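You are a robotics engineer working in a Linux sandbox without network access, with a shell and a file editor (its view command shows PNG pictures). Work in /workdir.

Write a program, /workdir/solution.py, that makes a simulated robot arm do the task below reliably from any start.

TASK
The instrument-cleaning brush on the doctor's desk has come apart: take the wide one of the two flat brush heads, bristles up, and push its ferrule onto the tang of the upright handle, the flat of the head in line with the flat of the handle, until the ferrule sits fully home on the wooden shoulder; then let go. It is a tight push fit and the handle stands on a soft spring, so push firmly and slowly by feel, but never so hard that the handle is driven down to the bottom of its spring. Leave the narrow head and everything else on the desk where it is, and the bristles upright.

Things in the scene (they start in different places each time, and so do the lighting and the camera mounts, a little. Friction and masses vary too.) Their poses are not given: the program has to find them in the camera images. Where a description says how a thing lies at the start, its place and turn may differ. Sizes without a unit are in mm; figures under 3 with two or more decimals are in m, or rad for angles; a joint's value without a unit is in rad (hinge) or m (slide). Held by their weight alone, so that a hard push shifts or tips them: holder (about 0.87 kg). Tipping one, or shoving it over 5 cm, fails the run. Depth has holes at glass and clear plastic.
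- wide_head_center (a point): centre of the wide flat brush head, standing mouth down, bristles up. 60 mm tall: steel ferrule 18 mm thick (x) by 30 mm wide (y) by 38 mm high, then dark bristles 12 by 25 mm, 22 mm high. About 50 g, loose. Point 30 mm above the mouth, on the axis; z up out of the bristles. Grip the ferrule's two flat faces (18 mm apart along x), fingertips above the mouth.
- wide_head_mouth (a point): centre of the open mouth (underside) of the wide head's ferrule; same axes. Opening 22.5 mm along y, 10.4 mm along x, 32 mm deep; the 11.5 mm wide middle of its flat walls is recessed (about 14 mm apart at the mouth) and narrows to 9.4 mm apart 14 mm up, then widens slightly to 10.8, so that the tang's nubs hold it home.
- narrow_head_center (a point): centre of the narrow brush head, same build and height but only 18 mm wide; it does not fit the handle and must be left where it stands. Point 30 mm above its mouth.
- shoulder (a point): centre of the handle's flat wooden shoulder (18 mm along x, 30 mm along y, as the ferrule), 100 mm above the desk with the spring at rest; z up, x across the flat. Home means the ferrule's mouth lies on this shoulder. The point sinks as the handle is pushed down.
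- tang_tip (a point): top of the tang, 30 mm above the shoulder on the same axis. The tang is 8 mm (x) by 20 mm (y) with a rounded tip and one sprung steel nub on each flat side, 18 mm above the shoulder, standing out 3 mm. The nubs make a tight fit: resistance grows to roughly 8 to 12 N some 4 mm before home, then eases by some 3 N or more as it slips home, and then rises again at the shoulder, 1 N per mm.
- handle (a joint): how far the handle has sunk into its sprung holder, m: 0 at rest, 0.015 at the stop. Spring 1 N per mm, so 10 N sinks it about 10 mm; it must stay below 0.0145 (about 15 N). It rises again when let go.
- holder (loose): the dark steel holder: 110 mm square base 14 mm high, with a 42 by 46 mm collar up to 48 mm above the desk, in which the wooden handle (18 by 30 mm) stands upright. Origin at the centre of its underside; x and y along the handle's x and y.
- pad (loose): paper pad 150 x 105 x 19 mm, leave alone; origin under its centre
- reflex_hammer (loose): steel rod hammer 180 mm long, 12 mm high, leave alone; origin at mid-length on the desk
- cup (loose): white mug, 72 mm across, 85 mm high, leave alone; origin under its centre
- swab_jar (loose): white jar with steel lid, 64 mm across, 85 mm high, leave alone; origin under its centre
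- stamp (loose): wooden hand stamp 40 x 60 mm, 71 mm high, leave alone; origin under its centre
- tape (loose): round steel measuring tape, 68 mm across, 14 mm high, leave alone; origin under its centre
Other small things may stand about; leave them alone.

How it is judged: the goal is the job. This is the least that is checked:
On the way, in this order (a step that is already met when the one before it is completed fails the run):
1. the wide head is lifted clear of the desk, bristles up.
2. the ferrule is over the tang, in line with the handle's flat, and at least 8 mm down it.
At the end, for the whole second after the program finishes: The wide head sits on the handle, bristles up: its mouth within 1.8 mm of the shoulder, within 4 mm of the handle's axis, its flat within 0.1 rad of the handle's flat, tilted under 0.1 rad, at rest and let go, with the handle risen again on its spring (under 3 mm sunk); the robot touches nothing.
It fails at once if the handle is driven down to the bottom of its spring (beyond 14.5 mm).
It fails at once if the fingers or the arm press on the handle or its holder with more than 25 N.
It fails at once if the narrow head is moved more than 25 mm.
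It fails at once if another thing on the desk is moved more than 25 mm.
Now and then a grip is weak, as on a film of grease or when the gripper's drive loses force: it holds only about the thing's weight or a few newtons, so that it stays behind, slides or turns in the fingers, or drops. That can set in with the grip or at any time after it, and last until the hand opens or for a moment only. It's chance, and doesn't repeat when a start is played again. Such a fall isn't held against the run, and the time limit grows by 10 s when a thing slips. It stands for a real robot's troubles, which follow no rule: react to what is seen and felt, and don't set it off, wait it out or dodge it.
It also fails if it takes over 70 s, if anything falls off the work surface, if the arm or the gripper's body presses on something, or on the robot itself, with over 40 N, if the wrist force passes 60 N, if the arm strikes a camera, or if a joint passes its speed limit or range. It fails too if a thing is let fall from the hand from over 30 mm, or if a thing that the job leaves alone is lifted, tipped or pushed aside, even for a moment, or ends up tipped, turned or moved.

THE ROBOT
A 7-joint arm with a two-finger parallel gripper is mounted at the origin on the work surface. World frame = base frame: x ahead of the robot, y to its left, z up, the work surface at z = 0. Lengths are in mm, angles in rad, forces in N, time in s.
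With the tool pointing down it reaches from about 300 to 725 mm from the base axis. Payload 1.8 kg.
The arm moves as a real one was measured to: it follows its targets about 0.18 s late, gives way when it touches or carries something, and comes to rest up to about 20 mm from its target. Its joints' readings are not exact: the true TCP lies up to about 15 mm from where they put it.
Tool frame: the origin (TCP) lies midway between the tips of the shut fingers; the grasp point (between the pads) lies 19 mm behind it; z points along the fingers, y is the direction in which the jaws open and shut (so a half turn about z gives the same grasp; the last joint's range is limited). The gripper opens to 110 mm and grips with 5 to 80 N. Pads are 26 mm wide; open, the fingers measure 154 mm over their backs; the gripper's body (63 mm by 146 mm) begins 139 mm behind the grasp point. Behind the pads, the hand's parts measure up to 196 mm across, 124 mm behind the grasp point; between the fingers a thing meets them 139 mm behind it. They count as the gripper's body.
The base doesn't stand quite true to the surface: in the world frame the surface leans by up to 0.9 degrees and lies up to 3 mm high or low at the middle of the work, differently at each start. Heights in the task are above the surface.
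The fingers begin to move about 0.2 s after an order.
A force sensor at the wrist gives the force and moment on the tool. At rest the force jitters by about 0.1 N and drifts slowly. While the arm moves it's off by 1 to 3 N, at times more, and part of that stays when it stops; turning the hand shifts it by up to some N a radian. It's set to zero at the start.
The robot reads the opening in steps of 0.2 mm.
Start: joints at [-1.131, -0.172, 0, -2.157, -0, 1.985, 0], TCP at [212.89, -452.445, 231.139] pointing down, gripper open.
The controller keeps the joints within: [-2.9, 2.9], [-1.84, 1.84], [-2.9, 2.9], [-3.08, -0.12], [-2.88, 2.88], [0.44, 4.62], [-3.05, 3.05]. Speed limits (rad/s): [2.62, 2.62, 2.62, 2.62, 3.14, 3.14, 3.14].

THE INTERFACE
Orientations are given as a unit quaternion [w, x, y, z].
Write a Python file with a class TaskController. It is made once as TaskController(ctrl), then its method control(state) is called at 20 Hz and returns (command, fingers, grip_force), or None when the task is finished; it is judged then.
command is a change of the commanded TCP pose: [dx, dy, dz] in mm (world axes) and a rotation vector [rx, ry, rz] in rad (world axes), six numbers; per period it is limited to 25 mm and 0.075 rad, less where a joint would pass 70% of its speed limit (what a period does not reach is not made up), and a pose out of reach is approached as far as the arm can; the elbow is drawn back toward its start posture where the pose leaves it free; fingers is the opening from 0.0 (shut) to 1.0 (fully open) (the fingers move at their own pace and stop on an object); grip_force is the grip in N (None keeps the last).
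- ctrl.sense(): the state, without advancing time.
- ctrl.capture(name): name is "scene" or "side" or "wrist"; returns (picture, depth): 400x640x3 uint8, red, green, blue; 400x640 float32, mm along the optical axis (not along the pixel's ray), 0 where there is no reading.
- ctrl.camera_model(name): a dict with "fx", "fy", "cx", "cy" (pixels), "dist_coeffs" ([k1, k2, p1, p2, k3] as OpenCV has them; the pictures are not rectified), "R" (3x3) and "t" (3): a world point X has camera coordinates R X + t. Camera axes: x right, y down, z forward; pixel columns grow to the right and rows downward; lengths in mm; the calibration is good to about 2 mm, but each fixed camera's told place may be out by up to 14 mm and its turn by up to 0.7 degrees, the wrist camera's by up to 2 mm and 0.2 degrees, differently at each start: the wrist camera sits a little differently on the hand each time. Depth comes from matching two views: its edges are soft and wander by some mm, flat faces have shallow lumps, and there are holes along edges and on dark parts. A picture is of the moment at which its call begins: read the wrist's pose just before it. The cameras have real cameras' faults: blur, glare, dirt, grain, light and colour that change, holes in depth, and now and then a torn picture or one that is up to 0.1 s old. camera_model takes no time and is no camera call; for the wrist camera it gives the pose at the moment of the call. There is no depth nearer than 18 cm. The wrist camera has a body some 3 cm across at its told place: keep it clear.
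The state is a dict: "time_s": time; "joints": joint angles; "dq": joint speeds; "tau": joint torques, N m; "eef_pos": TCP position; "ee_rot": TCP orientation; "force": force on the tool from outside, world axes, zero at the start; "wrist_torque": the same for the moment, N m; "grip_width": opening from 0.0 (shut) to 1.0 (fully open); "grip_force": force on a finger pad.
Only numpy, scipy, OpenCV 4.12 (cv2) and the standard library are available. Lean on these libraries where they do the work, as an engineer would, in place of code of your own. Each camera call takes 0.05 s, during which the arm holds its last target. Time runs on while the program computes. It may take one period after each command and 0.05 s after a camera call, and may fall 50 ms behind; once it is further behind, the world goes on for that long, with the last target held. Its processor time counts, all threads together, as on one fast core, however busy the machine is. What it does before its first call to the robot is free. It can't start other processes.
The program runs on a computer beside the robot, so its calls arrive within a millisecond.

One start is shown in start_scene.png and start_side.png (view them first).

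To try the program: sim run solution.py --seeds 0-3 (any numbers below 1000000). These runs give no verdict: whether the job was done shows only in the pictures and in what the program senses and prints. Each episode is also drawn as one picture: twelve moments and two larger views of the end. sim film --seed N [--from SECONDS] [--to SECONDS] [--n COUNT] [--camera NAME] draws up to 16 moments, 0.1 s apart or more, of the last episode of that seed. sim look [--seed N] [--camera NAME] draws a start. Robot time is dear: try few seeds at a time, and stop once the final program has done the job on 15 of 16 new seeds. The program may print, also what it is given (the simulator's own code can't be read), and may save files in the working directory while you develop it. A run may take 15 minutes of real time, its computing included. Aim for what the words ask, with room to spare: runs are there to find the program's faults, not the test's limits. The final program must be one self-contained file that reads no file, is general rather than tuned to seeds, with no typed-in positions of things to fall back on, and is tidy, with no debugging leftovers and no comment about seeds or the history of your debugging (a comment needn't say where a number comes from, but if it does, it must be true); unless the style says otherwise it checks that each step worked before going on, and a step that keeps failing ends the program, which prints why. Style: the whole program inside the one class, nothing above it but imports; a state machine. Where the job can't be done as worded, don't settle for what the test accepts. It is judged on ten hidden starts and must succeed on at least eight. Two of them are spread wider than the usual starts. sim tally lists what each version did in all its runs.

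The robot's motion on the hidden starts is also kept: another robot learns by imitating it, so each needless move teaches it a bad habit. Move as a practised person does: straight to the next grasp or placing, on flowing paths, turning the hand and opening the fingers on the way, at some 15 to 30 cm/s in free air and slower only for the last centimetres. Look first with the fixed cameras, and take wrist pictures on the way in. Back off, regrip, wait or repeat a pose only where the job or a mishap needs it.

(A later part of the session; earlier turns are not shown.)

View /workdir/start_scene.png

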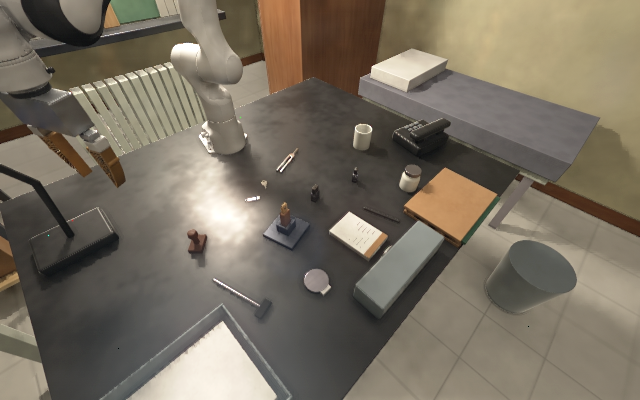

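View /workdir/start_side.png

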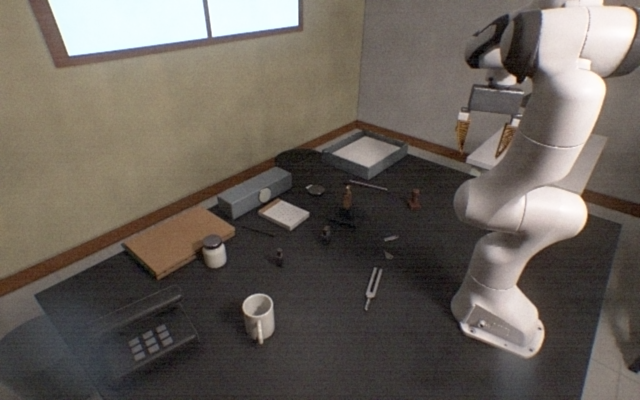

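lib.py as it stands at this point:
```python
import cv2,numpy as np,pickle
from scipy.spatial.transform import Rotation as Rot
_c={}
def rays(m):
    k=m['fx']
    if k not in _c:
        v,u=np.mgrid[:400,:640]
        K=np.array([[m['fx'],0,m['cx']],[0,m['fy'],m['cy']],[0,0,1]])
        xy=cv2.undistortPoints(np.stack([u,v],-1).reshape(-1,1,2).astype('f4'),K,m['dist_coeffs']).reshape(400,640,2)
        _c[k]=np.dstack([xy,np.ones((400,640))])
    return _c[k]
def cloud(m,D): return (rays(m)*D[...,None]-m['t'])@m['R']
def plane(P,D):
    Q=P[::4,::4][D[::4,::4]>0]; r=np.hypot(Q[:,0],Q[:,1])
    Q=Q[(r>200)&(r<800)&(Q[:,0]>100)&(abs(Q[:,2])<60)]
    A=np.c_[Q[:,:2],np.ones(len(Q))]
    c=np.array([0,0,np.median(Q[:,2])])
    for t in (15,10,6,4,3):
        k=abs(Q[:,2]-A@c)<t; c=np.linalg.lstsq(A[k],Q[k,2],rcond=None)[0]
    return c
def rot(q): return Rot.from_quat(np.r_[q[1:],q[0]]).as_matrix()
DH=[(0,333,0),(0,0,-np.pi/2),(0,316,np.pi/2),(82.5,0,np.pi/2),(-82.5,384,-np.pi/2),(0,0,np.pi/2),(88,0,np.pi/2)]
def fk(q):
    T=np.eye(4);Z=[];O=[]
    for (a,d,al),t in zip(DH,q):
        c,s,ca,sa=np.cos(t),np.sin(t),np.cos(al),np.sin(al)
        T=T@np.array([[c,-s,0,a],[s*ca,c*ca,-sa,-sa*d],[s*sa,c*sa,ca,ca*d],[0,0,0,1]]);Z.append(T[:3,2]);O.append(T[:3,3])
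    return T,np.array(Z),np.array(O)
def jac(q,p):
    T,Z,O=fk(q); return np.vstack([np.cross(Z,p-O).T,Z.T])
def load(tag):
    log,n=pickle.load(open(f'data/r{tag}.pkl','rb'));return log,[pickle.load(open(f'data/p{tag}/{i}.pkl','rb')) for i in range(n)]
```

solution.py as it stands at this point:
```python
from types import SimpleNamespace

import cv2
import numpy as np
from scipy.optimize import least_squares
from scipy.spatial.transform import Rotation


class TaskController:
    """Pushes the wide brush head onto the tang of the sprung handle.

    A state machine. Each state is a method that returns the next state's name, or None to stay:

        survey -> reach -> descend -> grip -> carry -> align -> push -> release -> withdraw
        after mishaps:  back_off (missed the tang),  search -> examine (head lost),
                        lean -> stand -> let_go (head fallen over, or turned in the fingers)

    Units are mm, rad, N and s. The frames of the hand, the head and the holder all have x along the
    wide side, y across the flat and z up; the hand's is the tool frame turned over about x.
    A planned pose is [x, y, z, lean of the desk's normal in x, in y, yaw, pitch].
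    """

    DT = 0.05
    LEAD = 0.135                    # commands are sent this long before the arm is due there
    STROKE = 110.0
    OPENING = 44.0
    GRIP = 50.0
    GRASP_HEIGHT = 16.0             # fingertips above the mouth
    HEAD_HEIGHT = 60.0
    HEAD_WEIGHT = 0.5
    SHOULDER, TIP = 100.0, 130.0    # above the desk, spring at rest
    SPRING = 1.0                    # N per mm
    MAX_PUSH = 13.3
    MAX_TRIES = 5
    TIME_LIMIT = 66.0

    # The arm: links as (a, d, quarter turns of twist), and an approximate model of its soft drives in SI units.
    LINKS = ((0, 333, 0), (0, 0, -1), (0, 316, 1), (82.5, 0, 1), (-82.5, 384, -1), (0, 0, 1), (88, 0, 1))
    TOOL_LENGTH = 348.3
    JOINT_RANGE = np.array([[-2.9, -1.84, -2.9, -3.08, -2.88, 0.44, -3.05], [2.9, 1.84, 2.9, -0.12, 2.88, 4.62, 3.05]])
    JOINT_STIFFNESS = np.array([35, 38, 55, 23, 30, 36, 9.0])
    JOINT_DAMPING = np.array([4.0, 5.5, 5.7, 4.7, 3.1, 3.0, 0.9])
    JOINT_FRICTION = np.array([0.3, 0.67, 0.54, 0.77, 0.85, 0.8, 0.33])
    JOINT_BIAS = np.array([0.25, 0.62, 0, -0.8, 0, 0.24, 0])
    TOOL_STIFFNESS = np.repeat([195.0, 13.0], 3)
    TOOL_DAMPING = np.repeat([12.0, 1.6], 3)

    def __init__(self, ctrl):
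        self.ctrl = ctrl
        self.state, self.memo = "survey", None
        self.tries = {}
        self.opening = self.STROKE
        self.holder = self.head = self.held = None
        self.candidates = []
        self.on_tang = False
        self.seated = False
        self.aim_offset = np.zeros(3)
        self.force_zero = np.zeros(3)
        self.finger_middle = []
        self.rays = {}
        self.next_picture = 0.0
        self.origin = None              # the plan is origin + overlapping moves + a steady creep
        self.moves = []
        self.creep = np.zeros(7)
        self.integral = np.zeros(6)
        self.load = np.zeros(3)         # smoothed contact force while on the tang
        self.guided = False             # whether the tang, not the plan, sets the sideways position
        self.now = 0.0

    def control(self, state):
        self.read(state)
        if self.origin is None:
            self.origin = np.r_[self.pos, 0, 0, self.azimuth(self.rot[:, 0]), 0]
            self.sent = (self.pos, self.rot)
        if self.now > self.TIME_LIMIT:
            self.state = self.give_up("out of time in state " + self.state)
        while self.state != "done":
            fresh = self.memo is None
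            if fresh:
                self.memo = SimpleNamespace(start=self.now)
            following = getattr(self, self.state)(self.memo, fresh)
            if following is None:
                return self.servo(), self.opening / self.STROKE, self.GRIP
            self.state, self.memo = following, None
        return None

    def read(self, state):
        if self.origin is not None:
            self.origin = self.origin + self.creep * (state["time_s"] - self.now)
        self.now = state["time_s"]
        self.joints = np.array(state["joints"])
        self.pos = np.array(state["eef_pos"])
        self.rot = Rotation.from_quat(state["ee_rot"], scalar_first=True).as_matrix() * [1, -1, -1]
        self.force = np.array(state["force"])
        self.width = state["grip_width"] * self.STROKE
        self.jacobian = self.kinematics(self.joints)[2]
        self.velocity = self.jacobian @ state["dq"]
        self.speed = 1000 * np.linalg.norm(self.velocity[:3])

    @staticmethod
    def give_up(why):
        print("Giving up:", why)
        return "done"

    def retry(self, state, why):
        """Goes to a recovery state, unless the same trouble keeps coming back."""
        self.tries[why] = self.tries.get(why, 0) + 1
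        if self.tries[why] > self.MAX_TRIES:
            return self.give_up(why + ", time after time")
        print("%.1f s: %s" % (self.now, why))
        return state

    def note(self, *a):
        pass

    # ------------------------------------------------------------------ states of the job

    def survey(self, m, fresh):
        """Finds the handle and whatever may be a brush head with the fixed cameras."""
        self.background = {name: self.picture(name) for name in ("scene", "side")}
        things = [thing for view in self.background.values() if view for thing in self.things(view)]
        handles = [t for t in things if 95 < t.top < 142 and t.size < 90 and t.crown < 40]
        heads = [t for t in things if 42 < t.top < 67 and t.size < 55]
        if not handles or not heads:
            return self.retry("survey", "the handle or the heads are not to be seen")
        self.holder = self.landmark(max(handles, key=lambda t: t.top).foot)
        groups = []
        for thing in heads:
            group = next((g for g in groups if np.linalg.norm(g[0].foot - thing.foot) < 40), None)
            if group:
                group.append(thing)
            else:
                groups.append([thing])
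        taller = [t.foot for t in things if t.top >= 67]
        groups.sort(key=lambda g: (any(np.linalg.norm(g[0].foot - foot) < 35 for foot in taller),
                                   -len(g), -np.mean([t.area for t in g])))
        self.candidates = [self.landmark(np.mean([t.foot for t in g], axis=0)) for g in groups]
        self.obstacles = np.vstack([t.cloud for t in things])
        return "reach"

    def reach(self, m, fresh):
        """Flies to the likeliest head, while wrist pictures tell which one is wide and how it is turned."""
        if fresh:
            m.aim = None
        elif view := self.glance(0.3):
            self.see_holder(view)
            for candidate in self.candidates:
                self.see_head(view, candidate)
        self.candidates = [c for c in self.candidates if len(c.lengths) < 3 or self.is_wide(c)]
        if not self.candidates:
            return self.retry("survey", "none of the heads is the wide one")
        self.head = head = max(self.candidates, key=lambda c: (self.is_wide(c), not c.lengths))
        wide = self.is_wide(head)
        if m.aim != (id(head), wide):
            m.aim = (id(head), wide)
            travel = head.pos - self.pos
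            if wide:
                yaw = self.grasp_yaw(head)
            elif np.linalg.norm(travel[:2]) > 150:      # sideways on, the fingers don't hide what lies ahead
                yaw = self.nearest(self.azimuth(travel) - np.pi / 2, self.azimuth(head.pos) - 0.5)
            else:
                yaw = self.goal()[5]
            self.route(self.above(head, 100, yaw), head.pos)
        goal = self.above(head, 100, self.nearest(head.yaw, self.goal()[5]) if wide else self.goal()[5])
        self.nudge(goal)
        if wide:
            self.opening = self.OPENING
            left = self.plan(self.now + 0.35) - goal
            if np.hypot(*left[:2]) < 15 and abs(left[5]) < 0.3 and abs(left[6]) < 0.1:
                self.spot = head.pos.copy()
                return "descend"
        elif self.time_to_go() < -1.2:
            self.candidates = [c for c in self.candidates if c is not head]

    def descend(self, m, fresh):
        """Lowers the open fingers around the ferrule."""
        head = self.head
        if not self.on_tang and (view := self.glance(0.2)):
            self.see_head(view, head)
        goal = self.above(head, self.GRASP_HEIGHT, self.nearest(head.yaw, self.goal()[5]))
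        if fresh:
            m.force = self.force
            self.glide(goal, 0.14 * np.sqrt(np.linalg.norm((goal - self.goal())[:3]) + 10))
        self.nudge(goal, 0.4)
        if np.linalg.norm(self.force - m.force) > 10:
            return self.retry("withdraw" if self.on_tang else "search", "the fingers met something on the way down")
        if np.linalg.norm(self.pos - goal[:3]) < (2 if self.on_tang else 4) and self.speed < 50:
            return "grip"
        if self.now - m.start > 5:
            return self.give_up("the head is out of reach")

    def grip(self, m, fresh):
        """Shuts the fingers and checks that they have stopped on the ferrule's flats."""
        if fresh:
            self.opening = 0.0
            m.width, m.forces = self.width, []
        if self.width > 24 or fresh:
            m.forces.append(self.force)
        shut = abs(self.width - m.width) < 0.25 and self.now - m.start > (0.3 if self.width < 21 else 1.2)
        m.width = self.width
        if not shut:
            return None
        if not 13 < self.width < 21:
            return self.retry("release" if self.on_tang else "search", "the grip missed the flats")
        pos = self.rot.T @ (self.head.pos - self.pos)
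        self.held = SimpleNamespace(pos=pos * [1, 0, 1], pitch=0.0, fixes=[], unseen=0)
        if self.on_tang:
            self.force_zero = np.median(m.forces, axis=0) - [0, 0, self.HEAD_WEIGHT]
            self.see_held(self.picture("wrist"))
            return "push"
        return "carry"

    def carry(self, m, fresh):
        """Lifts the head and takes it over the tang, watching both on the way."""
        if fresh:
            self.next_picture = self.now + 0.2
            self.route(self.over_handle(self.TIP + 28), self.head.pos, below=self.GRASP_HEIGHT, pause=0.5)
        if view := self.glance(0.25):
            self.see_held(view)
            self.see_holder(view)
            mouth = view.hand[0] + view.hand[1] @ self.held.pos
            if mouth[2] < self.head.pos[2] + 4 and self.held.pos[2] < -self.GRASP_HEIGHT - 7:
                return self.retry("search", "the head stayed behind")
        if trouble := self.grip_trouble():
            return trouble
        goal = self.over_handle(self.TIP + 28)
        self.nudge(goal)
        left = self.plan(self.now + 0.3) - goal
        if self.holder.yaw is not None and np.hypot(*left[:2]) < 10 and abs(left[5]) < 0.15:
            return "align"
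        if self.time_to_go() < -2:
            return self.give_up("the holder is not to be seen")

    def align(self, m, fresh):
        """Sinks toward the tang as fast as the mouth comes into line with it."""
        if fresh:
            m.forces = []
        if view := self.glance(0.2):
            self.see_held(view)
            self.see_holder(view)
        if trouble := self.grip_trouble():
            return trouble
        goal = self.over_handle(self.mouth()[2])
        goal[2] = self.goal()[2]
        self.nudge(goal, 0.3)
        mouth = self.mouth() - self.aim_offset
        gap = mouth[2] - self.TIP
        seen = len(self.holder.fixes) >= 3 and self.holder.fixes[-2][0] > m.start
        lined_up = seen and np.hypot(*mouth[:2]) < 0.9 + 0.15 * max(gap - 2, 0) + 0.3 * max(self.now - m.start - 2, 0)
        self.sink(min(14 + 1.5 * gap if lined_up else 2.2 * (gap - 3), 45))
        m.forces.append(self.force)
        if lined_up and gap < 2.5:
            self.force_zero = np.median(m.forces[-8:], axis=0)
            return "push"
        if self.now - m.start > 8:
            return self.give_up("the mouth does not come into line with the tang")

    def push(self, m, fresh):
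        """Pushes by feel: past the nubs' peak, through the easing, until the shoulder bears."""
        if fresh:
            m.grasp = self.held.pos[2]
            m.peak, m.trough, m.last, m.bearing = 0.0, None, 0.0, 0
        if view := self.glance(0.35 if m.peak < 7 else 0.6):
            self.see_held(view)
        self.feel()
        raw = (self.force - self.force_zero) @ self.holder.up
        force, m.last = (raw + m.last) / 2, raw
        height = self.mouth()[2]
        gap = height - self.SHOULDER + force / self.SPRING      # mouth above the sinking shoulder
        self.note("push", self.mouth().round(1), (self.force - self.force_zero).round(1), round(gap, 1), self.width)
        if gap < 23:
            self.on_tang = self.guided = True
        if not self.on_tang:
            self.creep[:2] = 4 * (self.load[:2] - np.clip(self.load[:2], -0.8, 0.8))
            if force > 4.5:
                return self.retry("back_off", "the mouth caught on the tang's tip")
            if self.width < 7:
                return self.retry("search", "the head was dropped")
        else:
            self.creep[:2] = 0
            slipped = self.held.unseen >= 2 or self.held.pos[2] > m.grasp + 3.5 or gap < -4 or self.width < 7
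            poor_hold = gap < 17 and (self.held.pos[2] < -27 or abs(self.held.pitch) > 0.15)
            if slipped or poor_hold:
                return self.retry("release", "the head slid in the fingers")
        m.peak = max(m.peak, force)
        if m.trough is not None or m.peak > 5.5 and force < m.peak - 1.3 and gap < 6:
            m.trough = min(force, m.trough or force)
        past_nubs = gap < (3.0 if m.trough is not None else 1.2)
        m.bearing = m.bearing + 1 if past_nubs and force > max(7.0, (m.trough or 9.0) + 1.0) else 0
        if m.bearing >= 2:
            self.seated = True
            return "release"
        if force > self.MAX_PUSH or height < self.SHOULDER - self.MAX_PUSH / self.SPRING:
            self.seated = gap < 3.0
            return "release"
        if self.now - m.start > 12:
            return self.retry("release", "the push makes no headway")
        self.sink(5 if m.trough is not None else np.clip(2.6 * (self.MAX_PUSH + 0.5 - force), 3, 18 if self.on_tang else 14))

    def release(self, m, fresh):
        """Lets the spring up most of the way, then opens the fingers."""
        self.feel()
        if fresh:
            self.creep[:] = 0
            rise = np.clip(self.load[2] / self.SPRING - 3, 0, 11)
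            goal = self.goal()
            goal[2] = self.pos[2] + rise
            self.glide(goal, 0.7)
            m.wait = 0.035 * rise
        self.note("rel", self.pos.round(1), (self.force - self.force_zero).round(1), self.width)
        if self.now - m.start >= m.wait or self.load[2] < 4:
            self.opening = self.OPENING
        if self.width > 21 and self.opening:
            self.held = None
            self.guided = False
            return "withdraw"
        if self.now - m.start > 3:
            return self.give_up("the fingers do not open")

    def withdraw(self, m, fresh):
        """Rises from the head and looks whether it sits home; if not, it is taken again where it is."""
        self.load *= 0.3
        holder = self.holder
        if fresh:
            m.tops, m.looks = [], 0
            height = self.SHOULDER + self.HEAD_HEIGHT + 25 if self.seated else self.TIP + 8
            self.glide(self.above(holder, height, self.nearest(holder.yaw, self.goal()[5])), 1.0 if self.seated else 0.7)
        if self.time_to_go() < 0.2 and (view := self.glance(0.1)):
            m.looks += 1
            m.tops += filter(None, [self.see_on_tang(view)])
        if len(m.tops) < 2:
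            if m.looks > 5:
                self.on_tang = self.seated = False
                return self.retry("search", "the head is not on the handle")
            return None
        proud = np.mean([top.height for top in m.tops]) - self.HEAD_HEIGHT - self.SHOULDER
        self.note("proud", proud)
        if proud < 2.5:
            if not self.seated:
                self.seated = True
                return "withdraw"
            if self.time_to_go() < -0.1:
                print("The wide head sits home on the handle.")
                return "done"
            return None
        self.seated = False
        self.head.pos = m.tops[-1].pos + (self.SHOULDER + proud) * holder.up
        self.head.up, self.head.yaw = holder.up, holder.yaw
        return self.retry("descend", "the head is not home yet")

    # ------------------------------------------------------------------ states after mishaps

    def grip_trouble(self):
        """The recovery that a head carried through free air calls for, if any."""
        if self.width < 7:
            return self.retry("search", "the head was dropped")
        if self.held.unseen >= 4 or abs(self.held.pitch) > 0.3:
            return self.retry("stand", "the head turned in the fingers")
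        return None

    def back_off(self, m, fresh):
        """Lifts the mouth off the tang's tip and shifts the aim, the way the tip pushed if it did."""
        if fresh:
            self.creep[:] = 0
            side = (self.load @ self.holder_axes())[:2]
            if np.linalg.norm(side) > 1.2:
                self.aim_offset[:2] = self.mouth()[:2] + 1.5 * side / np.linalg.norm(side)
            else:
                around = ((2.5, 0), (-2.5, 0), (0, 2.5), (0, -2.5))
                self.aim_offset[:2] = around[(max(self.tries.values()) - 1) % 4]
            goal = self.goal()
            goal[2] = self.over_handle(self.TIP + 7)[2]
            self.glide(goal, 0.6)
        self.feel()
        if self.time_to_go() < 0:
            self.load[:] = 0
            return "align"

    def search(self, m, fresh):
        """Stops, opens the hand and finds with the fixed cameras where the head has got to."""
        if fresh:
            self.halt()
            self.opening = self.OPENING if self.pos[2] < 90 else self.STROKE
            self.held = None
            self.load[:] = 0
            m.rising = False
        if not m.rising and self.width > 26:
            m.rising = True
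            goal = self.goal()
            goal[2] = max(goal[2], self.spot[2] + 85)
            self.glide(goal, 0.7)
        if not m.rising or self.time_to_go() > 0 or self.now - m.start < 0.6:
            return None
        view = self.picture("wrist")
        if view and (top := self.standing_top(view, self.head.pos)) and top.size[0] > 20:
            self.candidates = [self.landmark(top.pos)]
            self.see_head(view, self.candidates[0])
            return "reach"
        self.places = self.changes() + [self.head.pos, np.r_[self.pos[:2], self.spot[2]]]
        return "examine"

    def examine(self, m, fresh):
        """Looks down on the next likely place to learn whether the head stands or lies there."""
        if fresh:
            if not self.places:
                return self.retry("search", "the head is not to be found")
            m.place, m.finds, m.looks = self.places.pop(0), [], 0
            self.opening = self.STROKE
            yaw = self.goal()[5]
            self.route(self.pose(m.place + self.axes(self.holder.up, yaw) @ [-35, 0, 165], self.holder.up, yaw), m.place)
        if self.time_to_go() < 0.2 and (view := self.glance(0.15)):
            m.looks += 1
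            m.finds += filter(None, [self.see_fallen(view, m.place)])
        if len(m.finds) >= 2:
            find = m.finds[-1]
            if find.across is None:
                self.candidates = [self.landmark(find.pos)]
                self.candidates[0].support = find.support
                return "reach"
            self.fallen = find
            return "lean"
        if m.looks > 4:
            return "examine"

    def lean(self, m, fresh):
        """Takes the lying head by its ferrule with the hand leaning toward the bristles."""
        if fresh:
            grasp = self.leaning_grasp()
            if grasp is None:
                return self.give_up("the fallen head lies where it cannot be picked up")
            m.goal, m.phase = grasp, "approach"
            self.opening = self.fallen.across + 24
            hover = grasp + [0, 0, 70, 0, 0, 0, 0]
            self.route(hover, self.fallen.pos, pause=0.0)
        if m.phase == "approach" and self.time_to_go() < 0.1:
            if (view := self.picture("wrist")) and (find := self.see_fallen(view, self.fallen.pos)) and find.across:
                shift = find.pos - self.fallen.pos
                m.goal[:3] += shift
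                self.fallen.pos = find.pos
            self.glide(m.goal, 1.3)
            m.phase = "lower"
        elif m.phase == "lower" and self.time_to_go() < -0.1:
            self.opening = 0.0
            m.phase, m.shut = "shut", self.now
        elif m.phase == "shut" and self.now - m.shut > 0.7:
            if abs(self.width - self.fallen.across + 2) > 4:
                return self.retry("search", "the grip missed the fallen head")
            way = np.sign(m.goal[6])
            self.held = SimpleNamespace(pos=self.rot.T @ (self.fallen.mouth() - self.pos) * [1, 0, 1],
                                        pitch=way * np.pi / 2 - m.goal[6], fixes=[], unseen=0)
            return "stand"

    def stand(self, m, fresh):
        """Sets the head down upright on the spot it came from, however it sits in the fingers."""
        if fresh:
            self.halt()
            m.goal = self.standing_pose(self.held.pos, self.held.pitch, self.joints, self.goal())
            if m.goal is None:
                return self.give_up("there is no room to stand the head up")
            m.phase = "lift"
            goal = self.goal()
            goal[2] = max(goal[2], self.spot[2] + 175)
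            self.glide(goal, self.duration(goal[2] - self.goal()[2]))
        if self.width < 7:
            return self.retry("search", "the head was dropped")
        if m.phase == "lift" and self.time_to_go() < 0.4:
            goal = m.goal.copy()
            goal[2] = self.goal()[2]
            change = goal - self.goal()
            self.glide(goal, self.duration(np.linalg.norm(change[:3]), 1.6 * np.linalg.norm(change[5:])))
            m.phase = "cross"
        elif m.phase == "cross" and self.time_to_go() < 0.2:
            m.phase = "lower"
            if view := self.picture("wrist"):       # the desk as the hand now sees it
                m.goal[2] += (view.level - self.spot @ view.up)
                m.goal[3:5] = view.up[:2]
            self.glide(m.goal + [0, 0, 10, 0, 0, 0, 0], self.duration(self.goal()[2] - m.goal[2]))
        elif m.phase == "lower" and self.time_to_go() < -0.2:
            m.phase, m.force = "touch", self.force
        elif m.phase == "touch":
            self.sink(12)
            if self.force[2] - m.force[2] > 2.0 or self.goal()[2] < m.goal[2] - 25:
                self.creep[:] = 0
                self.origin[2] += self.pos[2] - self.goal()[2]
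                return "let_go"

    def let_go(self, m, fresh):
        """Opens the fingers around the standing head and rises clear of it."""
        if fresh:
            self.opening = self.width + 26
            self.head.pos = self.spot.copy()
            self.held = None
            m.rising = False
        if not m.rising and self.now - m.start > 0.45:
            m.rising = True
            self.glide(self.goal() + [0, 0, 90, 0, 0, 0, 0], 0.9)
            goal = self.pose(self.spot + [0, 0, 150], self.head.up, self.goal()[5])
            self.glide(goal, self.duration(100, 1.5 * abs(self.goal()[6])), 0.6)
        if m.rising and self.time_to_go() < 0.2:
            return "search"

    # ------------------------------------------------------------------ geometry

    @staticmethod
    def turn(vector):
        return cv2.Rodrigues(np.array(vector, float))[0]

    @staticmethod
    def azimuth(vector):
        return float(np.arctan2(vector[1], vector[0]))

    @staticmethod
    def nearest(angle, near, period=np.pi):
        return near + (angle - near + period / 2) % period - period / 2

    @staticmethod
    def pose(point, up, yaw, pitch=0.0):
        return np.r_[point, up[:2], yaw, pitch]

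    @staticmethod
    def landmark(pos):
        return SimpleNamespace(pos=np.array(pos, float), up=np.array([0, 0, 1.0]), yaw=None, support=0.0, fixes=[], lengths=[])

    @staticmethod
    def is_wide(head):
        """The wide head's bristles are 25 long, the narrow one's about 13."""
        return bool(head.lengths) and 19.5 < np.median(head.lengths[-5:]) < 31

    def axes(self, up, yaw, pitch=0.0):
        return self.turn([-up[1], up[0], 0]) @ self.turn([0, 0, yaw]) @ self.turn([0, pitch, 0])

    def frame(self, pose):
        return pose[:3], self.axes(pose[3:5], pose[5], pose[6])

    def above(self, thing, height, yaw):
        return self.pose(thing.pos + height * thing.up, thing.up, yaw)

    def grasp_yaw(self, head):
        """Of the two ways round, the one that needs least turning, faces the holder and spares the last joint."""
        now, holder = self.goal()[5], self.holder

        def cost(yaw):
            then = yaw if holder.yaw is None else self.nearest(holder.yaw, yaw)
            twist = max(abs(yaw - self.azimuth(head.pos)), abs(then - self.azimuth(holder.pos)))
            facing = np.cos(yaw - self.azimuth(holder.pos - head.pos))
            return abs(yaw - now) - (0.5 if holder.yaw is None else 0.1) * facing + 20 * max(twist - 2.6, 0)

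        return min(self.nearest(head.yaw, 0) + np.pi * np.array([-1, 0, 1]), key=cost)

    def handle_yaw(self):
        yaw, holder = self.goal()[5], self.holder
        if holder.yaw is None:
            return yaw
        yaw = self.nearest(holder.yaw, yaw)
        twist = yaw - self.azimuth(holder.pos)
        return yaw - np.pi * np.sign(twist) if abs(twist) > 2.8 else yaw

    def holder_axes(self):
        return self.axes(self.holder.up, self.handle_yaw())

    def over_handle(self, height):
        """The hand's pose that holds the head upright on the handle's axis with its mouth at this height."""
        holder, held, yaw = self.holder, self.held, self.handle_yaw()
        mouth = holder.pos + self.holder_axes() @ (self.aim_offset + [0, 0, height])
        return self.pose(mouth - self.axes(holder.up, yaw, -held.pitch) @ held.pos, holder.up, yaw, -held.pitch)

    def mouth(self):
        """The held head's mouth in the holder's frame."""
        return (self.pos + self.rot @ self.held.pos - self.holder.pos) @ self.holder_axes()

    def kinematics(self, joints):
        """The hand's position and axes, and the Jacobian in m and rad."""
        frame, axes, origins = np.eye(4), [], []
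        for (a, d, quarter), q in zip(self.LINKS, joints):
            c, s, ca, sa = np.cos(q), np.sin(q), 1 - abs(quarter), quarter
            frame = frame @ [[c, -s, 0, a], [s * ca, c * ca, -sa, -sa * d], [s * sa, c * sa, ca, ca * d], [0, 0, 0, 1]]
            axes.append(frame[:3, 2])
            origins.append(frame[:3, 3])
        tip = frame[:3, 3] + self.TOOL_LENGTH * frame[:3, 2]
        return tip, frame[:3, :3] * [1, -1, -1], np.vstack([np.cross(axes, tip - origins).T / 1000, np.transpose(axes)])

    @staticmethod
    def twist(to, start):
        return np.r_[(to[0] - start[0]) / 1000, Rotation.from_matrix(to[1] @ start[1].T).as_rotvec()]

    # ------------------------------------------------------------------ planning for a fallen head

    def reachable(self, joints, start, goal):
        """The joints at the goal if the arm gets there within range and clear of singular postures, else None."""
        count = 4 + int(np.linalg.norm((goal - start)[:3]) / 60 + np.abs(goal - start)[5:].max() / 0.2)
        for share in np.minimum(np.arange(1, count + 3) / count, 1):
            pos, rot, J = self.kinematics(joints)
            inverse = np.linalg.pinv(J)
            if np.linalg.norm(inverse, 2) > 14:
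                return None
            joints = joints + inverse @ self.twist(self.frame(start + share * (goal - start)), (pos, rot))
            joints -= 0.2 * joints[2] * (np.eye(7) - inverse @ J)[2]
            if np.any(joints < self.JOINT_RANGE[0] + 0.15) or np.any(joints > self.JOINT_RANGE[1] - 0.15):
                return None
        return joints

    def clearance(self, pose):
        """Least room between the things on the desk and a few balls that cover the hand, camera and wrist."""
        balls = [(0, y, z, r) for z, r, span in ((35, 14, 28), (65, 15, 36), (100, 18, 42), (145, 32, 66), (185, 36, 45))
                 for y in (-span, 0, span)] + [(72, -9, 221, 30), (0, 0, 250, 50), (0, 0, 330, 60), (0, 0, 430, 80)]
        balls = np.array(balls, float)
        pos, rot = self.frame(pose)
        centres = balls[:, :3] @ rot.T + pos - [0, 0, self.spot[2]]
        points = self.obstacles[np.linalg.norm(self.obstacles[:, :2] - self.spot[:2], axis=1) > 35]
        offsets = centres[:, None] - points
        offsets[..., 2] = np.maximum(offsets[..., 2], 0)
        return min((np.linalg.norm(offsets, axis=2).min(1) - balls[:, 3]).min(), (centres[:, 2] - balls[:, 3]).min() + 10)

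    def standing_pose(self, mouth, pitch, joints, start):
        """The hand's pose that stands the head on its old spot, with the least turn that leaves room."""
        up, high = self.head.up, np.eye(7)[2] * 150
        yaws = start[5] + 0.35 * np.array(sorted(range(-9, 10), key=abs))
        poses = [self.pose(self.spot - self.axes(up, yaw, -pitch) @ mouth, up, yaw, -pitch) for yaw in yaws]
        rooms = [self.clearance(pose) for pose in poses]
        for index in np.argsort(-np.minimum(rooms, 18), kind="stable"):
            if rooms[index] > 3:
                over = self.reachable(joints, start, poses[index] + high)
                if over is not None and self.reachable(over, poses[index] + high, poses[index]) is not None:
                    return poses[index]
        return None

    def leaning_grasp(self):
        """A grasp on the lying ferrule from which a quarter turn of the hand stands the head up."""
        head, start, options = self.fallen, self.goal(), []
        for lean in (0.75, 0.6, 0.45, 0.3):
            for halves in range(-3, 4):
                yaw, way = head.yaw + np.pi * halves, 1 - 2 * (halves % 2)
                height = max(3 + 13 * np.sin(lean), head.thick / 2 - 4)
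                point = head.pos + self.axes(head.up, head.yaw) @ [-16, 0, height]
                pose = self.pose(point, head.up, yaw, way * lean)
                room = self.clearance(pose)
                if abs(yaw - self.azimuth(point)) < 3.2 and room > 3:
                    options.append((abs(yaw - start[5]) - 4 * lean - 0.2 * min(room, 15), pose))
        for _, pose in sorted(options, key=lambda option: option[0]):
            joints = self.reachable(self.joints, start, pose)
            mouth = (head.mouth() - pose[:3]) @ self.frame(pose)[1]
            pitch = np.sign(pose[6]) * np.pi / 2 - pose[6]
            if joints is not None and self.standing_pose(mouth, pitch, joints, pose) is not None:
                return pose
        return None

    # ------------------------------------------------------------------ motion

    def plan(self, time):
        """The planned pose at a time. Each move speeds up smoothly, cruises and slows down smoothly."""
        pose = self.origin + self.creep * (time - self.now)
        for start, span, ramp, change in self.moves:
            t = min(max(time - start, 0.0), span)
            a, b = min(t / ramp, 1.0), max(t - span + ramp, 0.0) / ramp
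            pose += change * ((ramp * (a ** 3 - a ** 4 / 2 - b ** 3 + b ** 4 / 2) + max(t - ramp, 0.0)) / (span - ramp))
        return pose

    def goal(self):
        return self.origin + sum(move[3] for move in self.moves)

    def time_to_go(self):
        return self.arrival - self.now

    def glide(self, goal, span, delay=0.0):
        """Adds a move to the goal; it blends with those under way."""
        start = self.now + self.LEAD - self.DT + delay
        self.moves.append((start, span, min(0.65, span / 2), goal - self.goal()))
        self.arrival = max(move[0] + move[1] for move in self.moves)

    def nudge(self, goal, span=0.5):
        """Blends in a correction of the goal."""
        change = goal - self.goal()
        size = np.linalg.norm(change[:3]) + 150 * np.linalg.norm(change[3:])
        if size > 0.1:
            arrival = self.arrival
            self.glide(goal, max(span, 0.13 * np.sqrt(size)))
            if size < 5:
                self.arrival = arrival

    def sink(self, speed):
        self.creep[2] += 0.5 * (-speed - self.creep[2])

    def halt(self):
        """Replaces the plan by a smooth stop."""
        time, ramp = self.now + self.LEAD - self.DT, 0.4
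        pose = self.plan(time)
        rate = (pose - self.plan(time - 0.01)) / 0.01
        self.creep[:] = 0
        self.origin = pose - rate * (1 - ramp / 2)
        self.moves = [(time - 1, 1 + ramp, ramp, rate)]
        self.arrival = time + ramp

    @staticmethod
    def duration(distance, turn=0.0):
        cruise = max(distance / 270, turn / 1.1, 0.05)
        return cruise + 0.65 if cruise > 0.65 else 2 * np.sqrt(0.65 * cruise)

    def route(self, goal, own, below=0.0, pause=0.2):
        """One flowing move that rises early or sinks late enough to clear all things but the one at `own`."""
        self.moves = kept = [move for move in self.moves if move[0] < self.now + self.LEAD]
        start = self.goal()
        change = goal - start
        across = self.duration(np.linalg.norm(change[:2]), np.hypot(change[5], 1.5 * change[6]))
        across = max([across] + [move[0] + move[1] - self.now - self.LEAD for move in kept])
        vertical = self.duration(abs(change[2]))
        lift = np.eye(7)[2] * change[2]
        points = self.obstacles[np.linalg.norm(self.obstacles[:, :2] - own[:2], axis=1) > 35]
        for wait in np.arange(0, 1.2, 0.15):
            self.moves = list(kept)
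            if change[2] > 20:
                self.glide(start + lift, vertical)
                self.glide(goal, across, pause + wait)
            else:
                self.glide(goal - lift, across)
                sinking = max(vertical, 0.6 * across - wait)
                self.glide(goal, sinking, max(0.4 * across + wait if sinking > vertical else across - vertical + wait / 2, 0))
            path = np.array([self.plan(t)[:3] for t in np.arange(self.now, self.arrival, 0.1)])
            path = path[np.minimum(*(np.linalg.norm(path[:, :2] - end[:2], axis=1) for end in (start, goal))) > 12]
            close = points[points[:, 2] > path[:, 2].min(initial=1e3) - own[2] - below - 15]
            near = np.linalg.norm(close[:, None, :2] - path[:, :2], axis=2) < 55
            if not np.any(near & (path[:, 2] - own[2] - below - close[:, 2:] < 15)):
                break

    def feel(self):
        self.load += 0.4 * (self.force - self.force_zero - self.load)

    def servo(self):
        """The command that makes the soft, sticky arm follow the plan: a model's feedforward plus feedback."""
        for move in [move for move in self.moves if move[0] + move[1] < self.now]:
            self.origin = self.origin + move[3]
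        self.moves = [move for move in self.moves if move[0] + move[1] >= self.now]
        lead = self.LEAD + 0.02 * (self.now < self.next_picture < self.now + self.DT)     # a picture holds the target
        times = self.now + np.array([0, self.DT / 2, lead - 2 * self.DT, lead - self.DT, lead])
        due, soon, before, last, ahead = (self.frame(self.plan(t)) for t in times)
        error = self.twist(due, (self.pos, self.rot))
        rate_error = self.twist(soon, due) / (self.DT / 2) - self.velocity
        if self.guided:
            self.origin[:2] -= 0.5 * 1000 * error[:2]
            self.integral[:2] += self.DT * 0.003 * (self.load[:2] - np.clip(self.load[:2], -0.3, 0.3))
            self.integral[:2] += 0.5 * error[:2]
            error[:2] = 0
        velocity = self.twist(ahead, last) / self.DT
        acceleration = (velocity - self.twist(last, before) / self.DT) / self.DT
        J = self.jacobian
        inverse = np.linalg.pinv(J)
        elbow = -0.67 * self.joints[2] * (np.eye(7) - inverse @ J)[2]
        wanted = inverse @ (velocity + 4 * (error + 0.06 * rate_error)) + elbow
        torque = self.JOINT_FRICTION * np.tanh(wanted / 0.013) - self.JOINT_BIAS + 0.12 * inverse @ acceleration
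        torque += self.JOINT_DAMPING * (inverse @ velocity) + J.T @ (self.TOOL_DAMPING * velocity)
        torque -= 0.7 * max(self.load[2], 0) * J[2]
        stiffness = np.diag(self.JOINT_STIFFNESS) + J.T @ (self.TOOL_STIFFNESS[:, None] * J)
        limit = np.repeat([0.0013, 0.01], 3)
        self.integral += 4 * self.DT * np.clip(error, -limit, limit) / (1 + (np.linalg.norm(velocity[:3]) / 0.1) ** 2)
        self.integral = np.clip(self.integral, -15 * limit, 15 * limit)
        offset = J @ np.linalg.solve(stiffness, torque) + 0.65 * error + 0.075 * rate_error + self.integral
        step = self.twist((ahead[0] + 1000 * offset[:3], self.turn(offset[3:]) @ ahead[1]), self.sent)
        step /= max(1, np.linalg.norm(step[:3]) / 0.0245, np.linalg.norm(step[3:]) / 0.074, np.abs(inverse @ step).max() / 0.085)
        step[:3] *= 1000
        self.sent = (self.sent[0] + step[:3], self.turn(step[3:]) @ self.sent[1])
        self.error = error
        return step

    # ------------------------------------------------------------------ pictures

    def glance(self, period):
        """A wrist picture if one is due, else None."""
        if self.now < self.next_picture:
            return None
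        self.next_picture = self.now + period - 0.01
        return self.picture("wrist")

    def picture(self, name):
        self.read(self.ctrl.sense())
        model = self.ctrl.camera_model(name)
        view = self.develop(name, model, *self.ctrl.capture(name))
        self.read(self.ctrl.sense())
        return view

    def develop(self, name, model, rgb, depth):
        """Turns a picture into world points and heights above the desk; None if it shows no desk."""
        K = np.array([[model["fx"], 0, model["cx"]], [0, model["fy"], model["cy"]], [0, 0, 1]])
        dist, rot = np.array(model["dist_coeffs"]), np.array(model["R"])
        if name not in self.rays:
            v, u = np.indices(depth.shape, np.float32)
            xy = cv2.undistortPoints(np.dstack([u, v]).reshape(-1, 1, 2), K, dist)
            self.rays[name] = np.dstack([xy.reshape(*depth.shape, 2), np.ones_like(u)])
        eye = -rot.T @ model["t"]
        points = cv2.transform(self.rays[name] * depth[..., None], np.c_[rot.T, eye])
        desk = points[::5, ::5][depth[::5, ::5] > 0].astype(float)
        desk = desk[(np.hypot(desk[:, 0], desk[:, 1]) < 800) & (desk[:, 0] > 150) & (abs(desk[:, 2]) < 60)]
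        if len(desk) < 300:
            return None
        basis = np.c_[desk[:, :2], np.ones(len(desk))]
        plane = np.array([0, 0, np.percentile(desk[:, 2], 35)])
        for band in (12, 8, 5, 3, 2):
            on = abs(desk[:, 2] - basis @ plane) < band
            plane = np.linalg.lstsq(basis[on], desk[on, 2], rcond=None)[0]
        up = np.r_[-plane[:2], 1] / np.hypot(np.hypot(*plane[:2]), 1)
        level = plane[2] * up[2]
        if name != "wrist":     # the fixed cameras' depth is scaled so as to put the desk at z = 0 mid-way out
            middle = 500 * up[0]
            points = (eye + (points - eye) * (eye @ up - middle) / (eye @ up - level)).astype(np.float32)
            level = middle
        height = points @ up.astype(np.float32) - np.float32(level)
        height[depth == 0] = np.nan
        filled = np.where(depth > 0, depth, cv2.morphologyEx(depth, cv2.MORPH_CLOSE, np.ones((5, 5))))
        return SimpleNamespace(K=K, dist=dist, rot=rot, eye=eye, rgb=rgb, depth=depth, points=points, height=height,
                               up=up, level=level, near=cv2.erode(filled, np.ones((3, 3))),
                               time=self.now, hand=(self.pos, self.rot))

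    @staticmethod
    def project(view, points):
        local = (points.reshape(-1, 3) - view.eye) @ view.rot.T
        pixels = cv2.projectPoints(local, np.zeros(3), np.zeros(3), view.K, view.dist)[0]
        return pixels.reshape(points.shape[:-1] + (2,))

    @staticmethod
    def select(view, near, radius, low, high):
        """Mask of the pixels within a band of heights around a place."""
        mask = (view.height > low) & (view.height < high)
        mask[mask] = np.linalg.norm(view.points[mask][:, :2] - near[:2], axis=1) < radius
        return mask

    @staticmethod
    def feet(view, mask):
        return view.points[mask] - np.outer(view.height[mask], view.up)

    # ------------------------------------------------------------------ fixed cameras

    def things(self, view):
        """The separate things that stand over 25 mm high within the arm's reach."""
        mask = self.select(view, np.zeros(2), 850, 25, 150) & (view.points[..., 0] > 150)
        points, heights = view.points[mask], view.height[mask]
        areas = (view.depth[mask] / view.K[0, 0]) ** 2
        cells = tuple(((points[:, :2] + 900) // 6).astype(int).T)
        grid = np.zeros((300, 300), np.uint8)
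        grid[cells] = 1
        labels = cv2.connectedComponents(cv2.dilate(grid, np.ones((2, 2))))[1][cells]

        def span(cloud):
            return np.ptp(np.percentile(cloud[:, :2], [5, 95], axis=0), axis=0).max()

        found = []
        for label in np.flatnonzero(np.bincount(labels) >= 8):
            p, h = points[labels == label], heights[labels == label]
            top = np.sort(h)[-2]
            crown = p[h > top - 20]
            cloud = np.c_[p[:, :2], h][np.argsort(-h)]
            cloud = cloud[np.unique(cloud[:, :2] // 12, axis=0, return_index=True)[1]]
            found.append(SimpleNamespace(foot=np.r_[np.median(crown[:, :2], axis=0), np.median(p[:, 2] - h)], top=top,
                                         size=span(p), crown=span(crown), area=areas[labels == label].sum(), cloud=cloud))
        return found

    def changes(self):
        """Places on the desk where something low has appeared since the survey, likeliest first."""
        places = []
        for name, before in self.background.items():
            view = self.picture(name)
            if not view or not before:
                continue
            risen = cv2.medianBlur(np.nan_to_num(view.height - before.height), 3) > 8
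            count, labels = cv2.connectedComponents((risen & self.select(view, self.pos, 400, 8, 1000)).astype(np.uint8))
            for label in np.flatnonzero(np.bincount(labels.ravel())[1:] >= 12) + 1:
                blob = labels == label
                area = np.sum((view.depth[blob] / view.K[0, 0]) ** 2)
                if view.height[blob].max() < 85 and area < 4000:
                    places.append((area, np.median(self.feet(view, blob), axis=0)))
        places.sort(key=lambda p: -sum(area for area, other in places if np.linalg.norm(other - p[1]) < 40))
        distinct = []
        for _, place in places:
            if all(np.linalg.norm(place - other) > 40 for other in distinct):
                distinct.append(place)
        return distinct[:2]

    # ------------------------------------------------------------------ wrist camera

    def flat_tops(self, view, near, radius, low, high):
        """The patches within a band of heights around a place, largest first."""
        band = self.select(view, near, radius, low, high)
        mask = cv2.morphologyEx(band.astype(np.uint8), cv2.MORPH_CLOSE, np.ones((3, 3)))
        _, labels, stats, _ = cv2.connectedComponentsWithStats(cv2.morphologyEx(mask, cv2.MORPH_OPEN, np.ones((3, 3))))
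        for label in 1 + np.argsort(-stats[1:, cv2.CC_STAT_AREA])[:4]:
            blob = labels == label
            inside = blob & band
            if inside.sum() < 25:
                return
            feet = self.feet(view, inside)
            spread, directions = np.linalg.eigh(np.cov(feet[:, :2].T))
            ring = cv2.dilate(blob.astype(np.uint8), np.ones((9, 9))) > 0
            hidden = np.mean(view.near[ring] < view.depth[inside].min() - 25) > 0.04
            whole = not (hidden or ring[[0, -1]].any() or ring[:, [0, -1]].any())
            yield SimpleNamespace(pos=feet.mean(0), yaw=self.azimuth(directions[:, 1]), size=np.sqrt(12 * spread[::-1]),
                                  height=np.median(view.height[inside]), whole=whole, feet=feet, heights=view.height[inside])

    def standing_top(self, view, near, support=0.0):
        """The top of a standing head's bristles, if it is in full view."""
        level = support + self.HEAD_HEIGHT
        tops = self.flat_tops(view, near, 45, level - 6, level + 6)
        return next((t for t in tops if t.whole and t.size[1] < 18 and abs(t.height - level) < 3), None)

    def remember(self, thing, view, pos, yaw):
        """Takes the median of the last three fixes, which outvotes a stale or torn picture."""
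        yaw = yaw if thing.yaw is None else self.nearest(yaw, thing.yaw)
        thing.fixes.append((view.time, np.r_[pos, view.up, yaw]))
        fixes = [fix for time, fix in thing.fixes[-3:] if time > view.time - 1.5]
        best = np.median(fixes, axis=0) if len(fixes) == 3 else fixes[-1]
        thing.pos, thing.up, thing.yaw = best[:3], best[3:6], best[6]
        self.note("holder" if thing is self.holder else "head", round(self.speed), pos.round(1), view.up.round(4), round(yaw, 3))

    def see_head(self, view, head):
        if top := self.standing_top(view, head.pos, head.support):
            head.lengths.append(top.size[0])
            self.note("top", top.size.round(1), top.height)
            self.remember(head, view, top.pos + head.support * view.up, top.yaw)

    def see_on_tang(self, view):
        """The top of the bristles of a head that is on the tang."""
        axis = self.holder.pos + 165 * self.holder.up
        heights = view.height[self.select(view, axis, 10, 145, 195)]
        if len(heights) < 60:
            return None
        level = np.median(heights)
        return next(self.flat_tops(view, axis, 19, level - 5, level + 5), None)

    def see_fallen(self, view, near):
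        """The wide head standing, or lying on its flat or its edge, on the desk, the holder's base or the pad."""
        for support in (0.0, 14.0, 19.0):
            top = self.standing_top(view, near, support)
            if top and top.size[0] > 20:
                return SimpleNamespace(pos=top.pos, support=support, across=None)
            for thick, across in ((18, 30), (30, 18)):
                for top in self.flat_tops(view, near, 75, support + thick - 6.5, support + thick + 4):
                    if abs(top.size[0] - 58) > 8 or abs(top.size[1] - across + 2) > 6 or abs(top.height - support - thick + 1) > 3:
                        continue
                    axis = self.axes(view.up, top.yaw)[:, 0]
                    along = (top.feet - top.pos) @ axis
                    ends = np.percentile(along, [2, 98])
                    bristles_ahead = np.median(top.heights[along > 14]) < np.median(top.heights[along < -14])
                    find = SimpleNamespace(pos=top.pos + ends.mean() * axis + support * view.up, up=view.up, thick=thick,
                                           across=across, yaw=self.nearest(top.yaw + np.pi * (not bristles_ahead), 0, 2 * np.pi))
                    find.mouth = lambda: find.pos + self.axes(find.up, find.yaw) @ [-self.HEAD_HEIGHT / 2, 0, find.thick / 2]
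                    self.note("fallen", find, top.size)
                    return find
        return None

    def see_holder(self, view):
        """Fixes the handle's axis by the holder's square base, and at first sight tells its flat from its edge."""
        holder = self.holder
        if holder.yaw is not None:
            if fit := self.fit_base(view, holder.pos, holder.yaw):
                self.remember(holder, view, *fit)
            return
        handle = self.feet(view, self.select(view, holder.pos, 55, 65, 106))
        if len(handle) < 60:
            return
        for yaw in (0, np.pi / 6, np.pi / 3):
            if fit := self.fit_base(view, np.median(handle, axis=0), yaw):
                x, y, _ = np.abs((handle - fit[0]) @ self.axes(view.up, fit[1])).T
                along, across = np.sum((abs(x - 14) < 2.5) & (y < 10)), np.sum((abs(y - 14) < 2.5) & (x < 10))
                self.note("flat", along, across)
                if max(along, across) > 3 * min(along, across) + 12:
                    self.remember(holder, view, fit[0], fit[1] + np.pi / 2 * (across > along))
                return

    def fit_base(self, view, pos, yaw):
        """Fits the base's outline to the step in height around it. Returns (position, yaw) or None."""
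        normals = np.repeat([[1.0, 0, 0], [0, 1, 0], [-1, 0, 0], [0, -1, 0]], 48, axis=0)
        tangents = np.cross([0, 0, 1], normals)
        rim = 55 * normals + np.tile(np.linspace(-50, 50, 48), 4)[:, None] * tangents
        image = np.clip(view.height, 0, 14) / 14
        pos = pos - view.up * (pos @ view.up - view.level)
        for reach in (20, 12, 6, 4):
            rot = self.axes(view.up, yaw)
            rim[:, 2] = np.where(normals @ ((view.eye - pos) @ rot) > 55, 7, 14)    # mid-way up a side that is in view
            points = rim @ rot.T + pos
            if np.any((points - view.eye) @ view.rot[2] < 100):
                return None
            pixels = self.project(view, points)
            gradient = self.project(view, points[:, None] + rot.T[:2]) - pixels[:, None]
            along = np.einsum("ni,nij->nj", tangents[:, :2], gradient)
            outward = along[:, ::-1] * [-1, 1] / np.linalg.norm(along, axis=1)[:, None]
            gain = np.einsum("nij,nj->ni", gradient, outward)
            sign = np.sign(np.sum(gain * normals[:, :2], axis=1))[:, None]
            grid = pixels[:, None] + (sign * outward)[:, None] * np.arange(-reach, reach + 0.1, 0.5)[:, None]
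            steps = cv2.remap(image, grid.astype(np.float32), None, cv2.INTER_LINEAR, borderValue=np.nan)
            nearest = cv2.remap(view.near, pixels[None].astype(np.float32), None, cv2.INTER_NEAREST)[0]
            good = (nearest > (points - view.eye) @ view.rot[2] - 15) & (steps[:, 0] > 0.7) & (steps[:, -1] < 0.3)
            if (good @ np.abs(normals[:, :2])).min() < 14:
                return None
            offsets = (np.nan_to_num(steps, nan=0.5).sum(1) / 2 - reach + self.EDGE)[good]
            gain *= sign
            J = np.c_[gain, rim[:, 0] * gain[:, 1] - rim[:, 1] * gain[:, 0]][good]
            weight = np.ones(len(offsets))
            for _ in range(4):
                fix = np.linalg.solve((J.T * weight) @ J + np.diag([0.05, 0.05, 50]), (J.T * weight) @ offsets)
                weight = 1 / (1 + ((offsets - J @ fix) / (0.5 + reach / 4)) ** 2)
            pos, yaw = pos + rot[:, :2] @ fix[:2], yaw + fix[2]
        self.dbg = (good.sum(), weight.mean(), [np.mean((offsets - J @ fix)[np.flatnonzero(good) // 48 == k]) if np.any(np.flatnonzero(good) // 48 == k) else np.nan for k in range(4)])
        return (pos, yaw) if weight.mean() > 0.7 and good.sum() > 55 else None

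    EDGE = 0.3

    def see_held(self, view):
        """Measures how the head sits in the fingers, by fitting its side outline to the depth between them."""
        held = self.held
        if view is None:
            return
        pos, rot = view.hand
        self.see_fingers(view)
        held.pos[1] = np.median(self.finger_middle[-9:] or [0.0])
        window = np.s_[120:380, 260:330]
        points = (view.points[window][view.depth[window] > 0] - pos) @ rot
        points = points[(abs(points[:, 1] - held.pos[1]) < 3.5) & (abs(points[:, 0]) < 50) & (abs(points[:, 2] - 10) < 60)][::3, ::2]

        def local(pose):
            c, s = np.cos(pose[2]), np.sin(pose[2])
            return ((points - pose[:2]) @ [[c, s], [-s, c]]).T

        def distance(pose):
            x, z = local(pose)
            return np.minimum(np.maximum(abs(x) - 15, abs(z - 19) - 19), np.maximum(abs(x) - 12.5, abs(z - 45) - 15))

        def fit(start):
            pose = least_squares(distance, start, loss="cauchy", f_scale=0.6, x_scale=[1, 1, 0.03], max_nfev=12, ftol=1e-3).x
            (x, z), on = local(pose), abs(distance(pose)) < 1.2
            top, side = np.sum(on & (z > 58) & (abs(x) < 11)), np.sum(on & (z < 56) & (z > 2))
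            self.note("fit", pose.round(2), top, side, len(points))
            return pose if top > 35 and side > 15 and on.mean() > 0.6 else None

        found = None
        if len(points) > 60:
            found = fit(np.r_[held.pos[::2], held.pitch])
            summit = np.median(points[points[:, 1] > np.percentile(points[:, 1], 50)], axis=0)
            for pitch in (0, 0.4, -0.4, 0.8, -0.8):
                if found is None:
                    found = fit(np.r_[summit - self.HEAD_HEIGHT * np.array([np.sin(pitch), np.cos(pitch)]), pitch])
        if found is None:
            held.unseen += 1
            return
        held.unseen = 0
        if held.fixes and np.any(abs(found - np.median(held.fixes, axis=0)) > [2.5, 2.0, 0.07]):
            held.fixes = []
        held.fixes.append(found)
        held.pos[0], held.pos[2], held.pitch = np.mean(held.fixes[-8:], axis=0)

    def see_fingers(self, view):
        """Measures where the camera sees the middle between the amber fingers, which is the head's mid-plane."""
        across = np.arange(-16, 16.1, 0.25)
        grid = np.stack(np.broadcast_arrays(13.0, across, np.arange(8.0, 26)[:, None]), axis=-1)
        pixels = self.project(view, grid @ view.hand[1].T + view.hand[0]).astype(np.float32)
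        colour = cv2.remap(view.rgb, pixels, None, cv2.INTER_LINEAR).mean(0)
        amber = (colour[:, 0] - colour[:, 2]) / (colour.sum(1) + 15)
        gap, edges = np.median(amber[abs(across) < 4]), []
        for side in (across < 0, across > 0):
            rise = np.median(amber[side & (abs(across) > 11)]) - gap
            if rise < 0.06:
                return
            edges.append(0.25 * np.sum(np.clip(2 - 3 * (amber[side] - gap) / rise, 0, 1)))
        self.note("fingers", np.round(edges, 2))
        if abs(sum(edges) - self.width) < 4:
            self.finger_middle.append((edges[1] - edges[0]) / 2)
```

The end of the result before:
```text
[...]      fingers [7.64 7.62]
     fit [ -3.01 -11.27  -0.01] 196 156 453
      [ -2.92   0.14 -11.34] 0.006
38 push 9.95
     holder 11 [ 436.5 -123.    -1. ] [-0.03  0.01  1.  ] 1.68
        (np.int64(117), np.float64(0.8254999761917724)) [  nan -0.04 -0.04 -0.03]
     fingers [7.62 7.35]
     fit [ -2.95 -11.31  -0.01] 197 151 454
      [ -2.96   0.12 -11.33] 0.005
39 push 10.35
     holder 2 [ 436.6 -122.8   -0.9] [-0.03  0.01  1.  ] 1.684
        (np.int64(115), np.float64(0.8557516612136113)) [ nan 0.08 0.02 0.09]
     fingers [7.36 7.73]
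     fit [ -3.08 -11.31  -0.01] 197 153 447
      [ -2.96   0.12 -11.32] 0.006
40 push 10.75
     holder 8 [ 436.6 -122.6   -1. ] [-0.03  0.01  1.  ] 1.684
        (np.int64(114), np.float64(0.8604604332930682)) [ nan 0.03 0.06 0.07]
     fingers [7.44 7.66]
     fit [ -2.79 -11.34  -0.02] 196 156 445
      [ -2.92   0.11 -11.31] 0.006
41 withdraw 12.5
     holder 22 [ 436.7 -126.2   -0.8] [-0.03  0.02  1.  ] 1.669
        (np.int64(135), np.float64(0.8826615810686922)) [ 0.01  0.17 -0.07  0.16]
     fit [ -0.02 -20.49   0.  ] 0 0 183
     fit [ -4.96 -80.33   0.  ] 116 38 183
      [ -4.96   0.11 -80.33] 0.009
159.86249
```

```bash
cd /workdir; python3 - <<'E'
s=open('solution.py').read()
def R(a,b):
    global s
    assert s.count(a)==1,(a,s.count(a)); s=s.replace(a,b)
R("[window][view.depth[window] > 0]","[window][view.height[window] > 3]")
R("""            self.see_held(view)
        self.feel()
        raw""","""            self.see_held(view)
            self.see_holder(view)
        self.feel()
        raw""")
R("""            m.looks += 1
            m.tops +=""","""            m.looks += 1
            self.see_holder(view)
            m.tops +=""")
R("""        self.head.pos = m.tops[-1].pos + (self.SHOULDER + proud) * holder.up
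""","""        middle = np.median(self.finger_middle or [0.0])
        self.head.pos = holder.pos + self.holder_axes() @ [0, -middle, self.SHOULDER + proud]
""")
R("reach + self.EDGE","reach + 0.25");R("    EDGE = 0.3\n\n","")
open('solution.py','w').write(s)
E
cat > show.py <<'E'
import sys
from lib import *
np.set_printoptions(suppress=True,precision=1,linewidth=200)
log,n=pickle.load(open(f'data/r{sys.argv[1]}.pkl','rb'));a,b,k=float(sys.argv[2]),float(sys.argv[3]),int(sys.argv[4])
for i in range(1,len(log),k):
    st,s,e,sent,now,cpu=log[i];v=(st['eef_pos']-log[i-1][0]['eef_pos'])/(st['time_s']-log[i-1][0]['time_s'])
    if a<now<b: print('%.2f'%now,s,st['eef_pos'],'v%3.0f'%np.linalg.norm(v),e*1000,st['force'],round(st['grip_width']*110,1))
E
cat solution.py harness.py > dev.py; sim run dev.py --seeds 2-5
```

```text
seed 2: stopped at 33.35 s: the force at the wrist passed 60 N (33.35 s)
  peaks (forces smoothed over 0.04 s; joint_speed as a share of its limit): {'wrist_N': 62.66, 'joint_speed': 0.69}
  printed:
    reach@0.10 descend@3.65 6.8 s: the fingers met something on the way down
    search@6.80 reach@7.65 descend@8.85 grip@10.95 12.2 s: the grip missed the flats
    search@12.15 reach@13.25 descend@14.95 grip@16.95 18.2 s: the grip missed the flats
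    search@18.20 reach@19.30 descend@20.45 grip@23.25 24.5 s: the grip missed the flats
    search@24.50 reach@25.60 descend@26.80 grip@28.20 29.4 s: the grip missed the flats
    search@29.45 reach@30.55 descend@32.45 33.2 s: the fingers met something on the way down
    search@33.20 
seed 3: ran (14.56 s, 0.06 s of it while the program computed)
  peaks (forces smoothed over 0.04 s; joint_speed as a share of its limit): {'wrist_N': 9.6, 'joint_speed': 0.32}
  printed:
    reach@0.10 descend@3.00 grip@4.20 carry@4.60 align@6.70 push@8.30 release@11.45 withdraw@11.95 The wide head sits home on the handle.
    done@13.20 
    tag 6459 slowest 0.021
seed 4: ran (19.4 s)
  peaks (forces smoothed over 0.04 s; joint_speed as a share of its limit): {'wrist_N': 28.82, 'joint_speed': 0.61}
  printed:
    reach@0.10 descend@2.75 3.5 s: the fingers met something on the way down
    search@3.50 reach@4.35 descend@5.25 8.0 s: the fingers met something on the way down
    search@7.95 examine@8.90 reach@10.05 descend@13.05 Giving up: the head is out of reach
    done@18.10 
    tag 1183 slowest 0.080
seed 5: ran (20.3 s)
  peaks (forces smoothed over 0.04 s; joint_speed as a share of its limit): {'wrist_N': 33.22, 'joint_speed': 0.6}
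  printed:
    reach@0.10 descend@2.15 2.9 s: the fingers met something on the way down
    search@2.90 reach@3.75 descend@4.60 grip@6.60 7.8 s: the grip missed the flats
    search@7.80 examine@9.00 reach@10.45 descend@13.90 Giving up: the head is out of reach
    done@19.00 
    tag 5997 slowest 0.092
seed 2 drawn, picture: /workdir/pics/film_10_2.png
seed 3 drawn, picture: /workdir/pics/film_10_3.png
seed 4 drawn, picture: /workdir/pics/film_10_4.png
seed 5 drawn, picture: /workdir/pics/film_10_5.png
4 run
```

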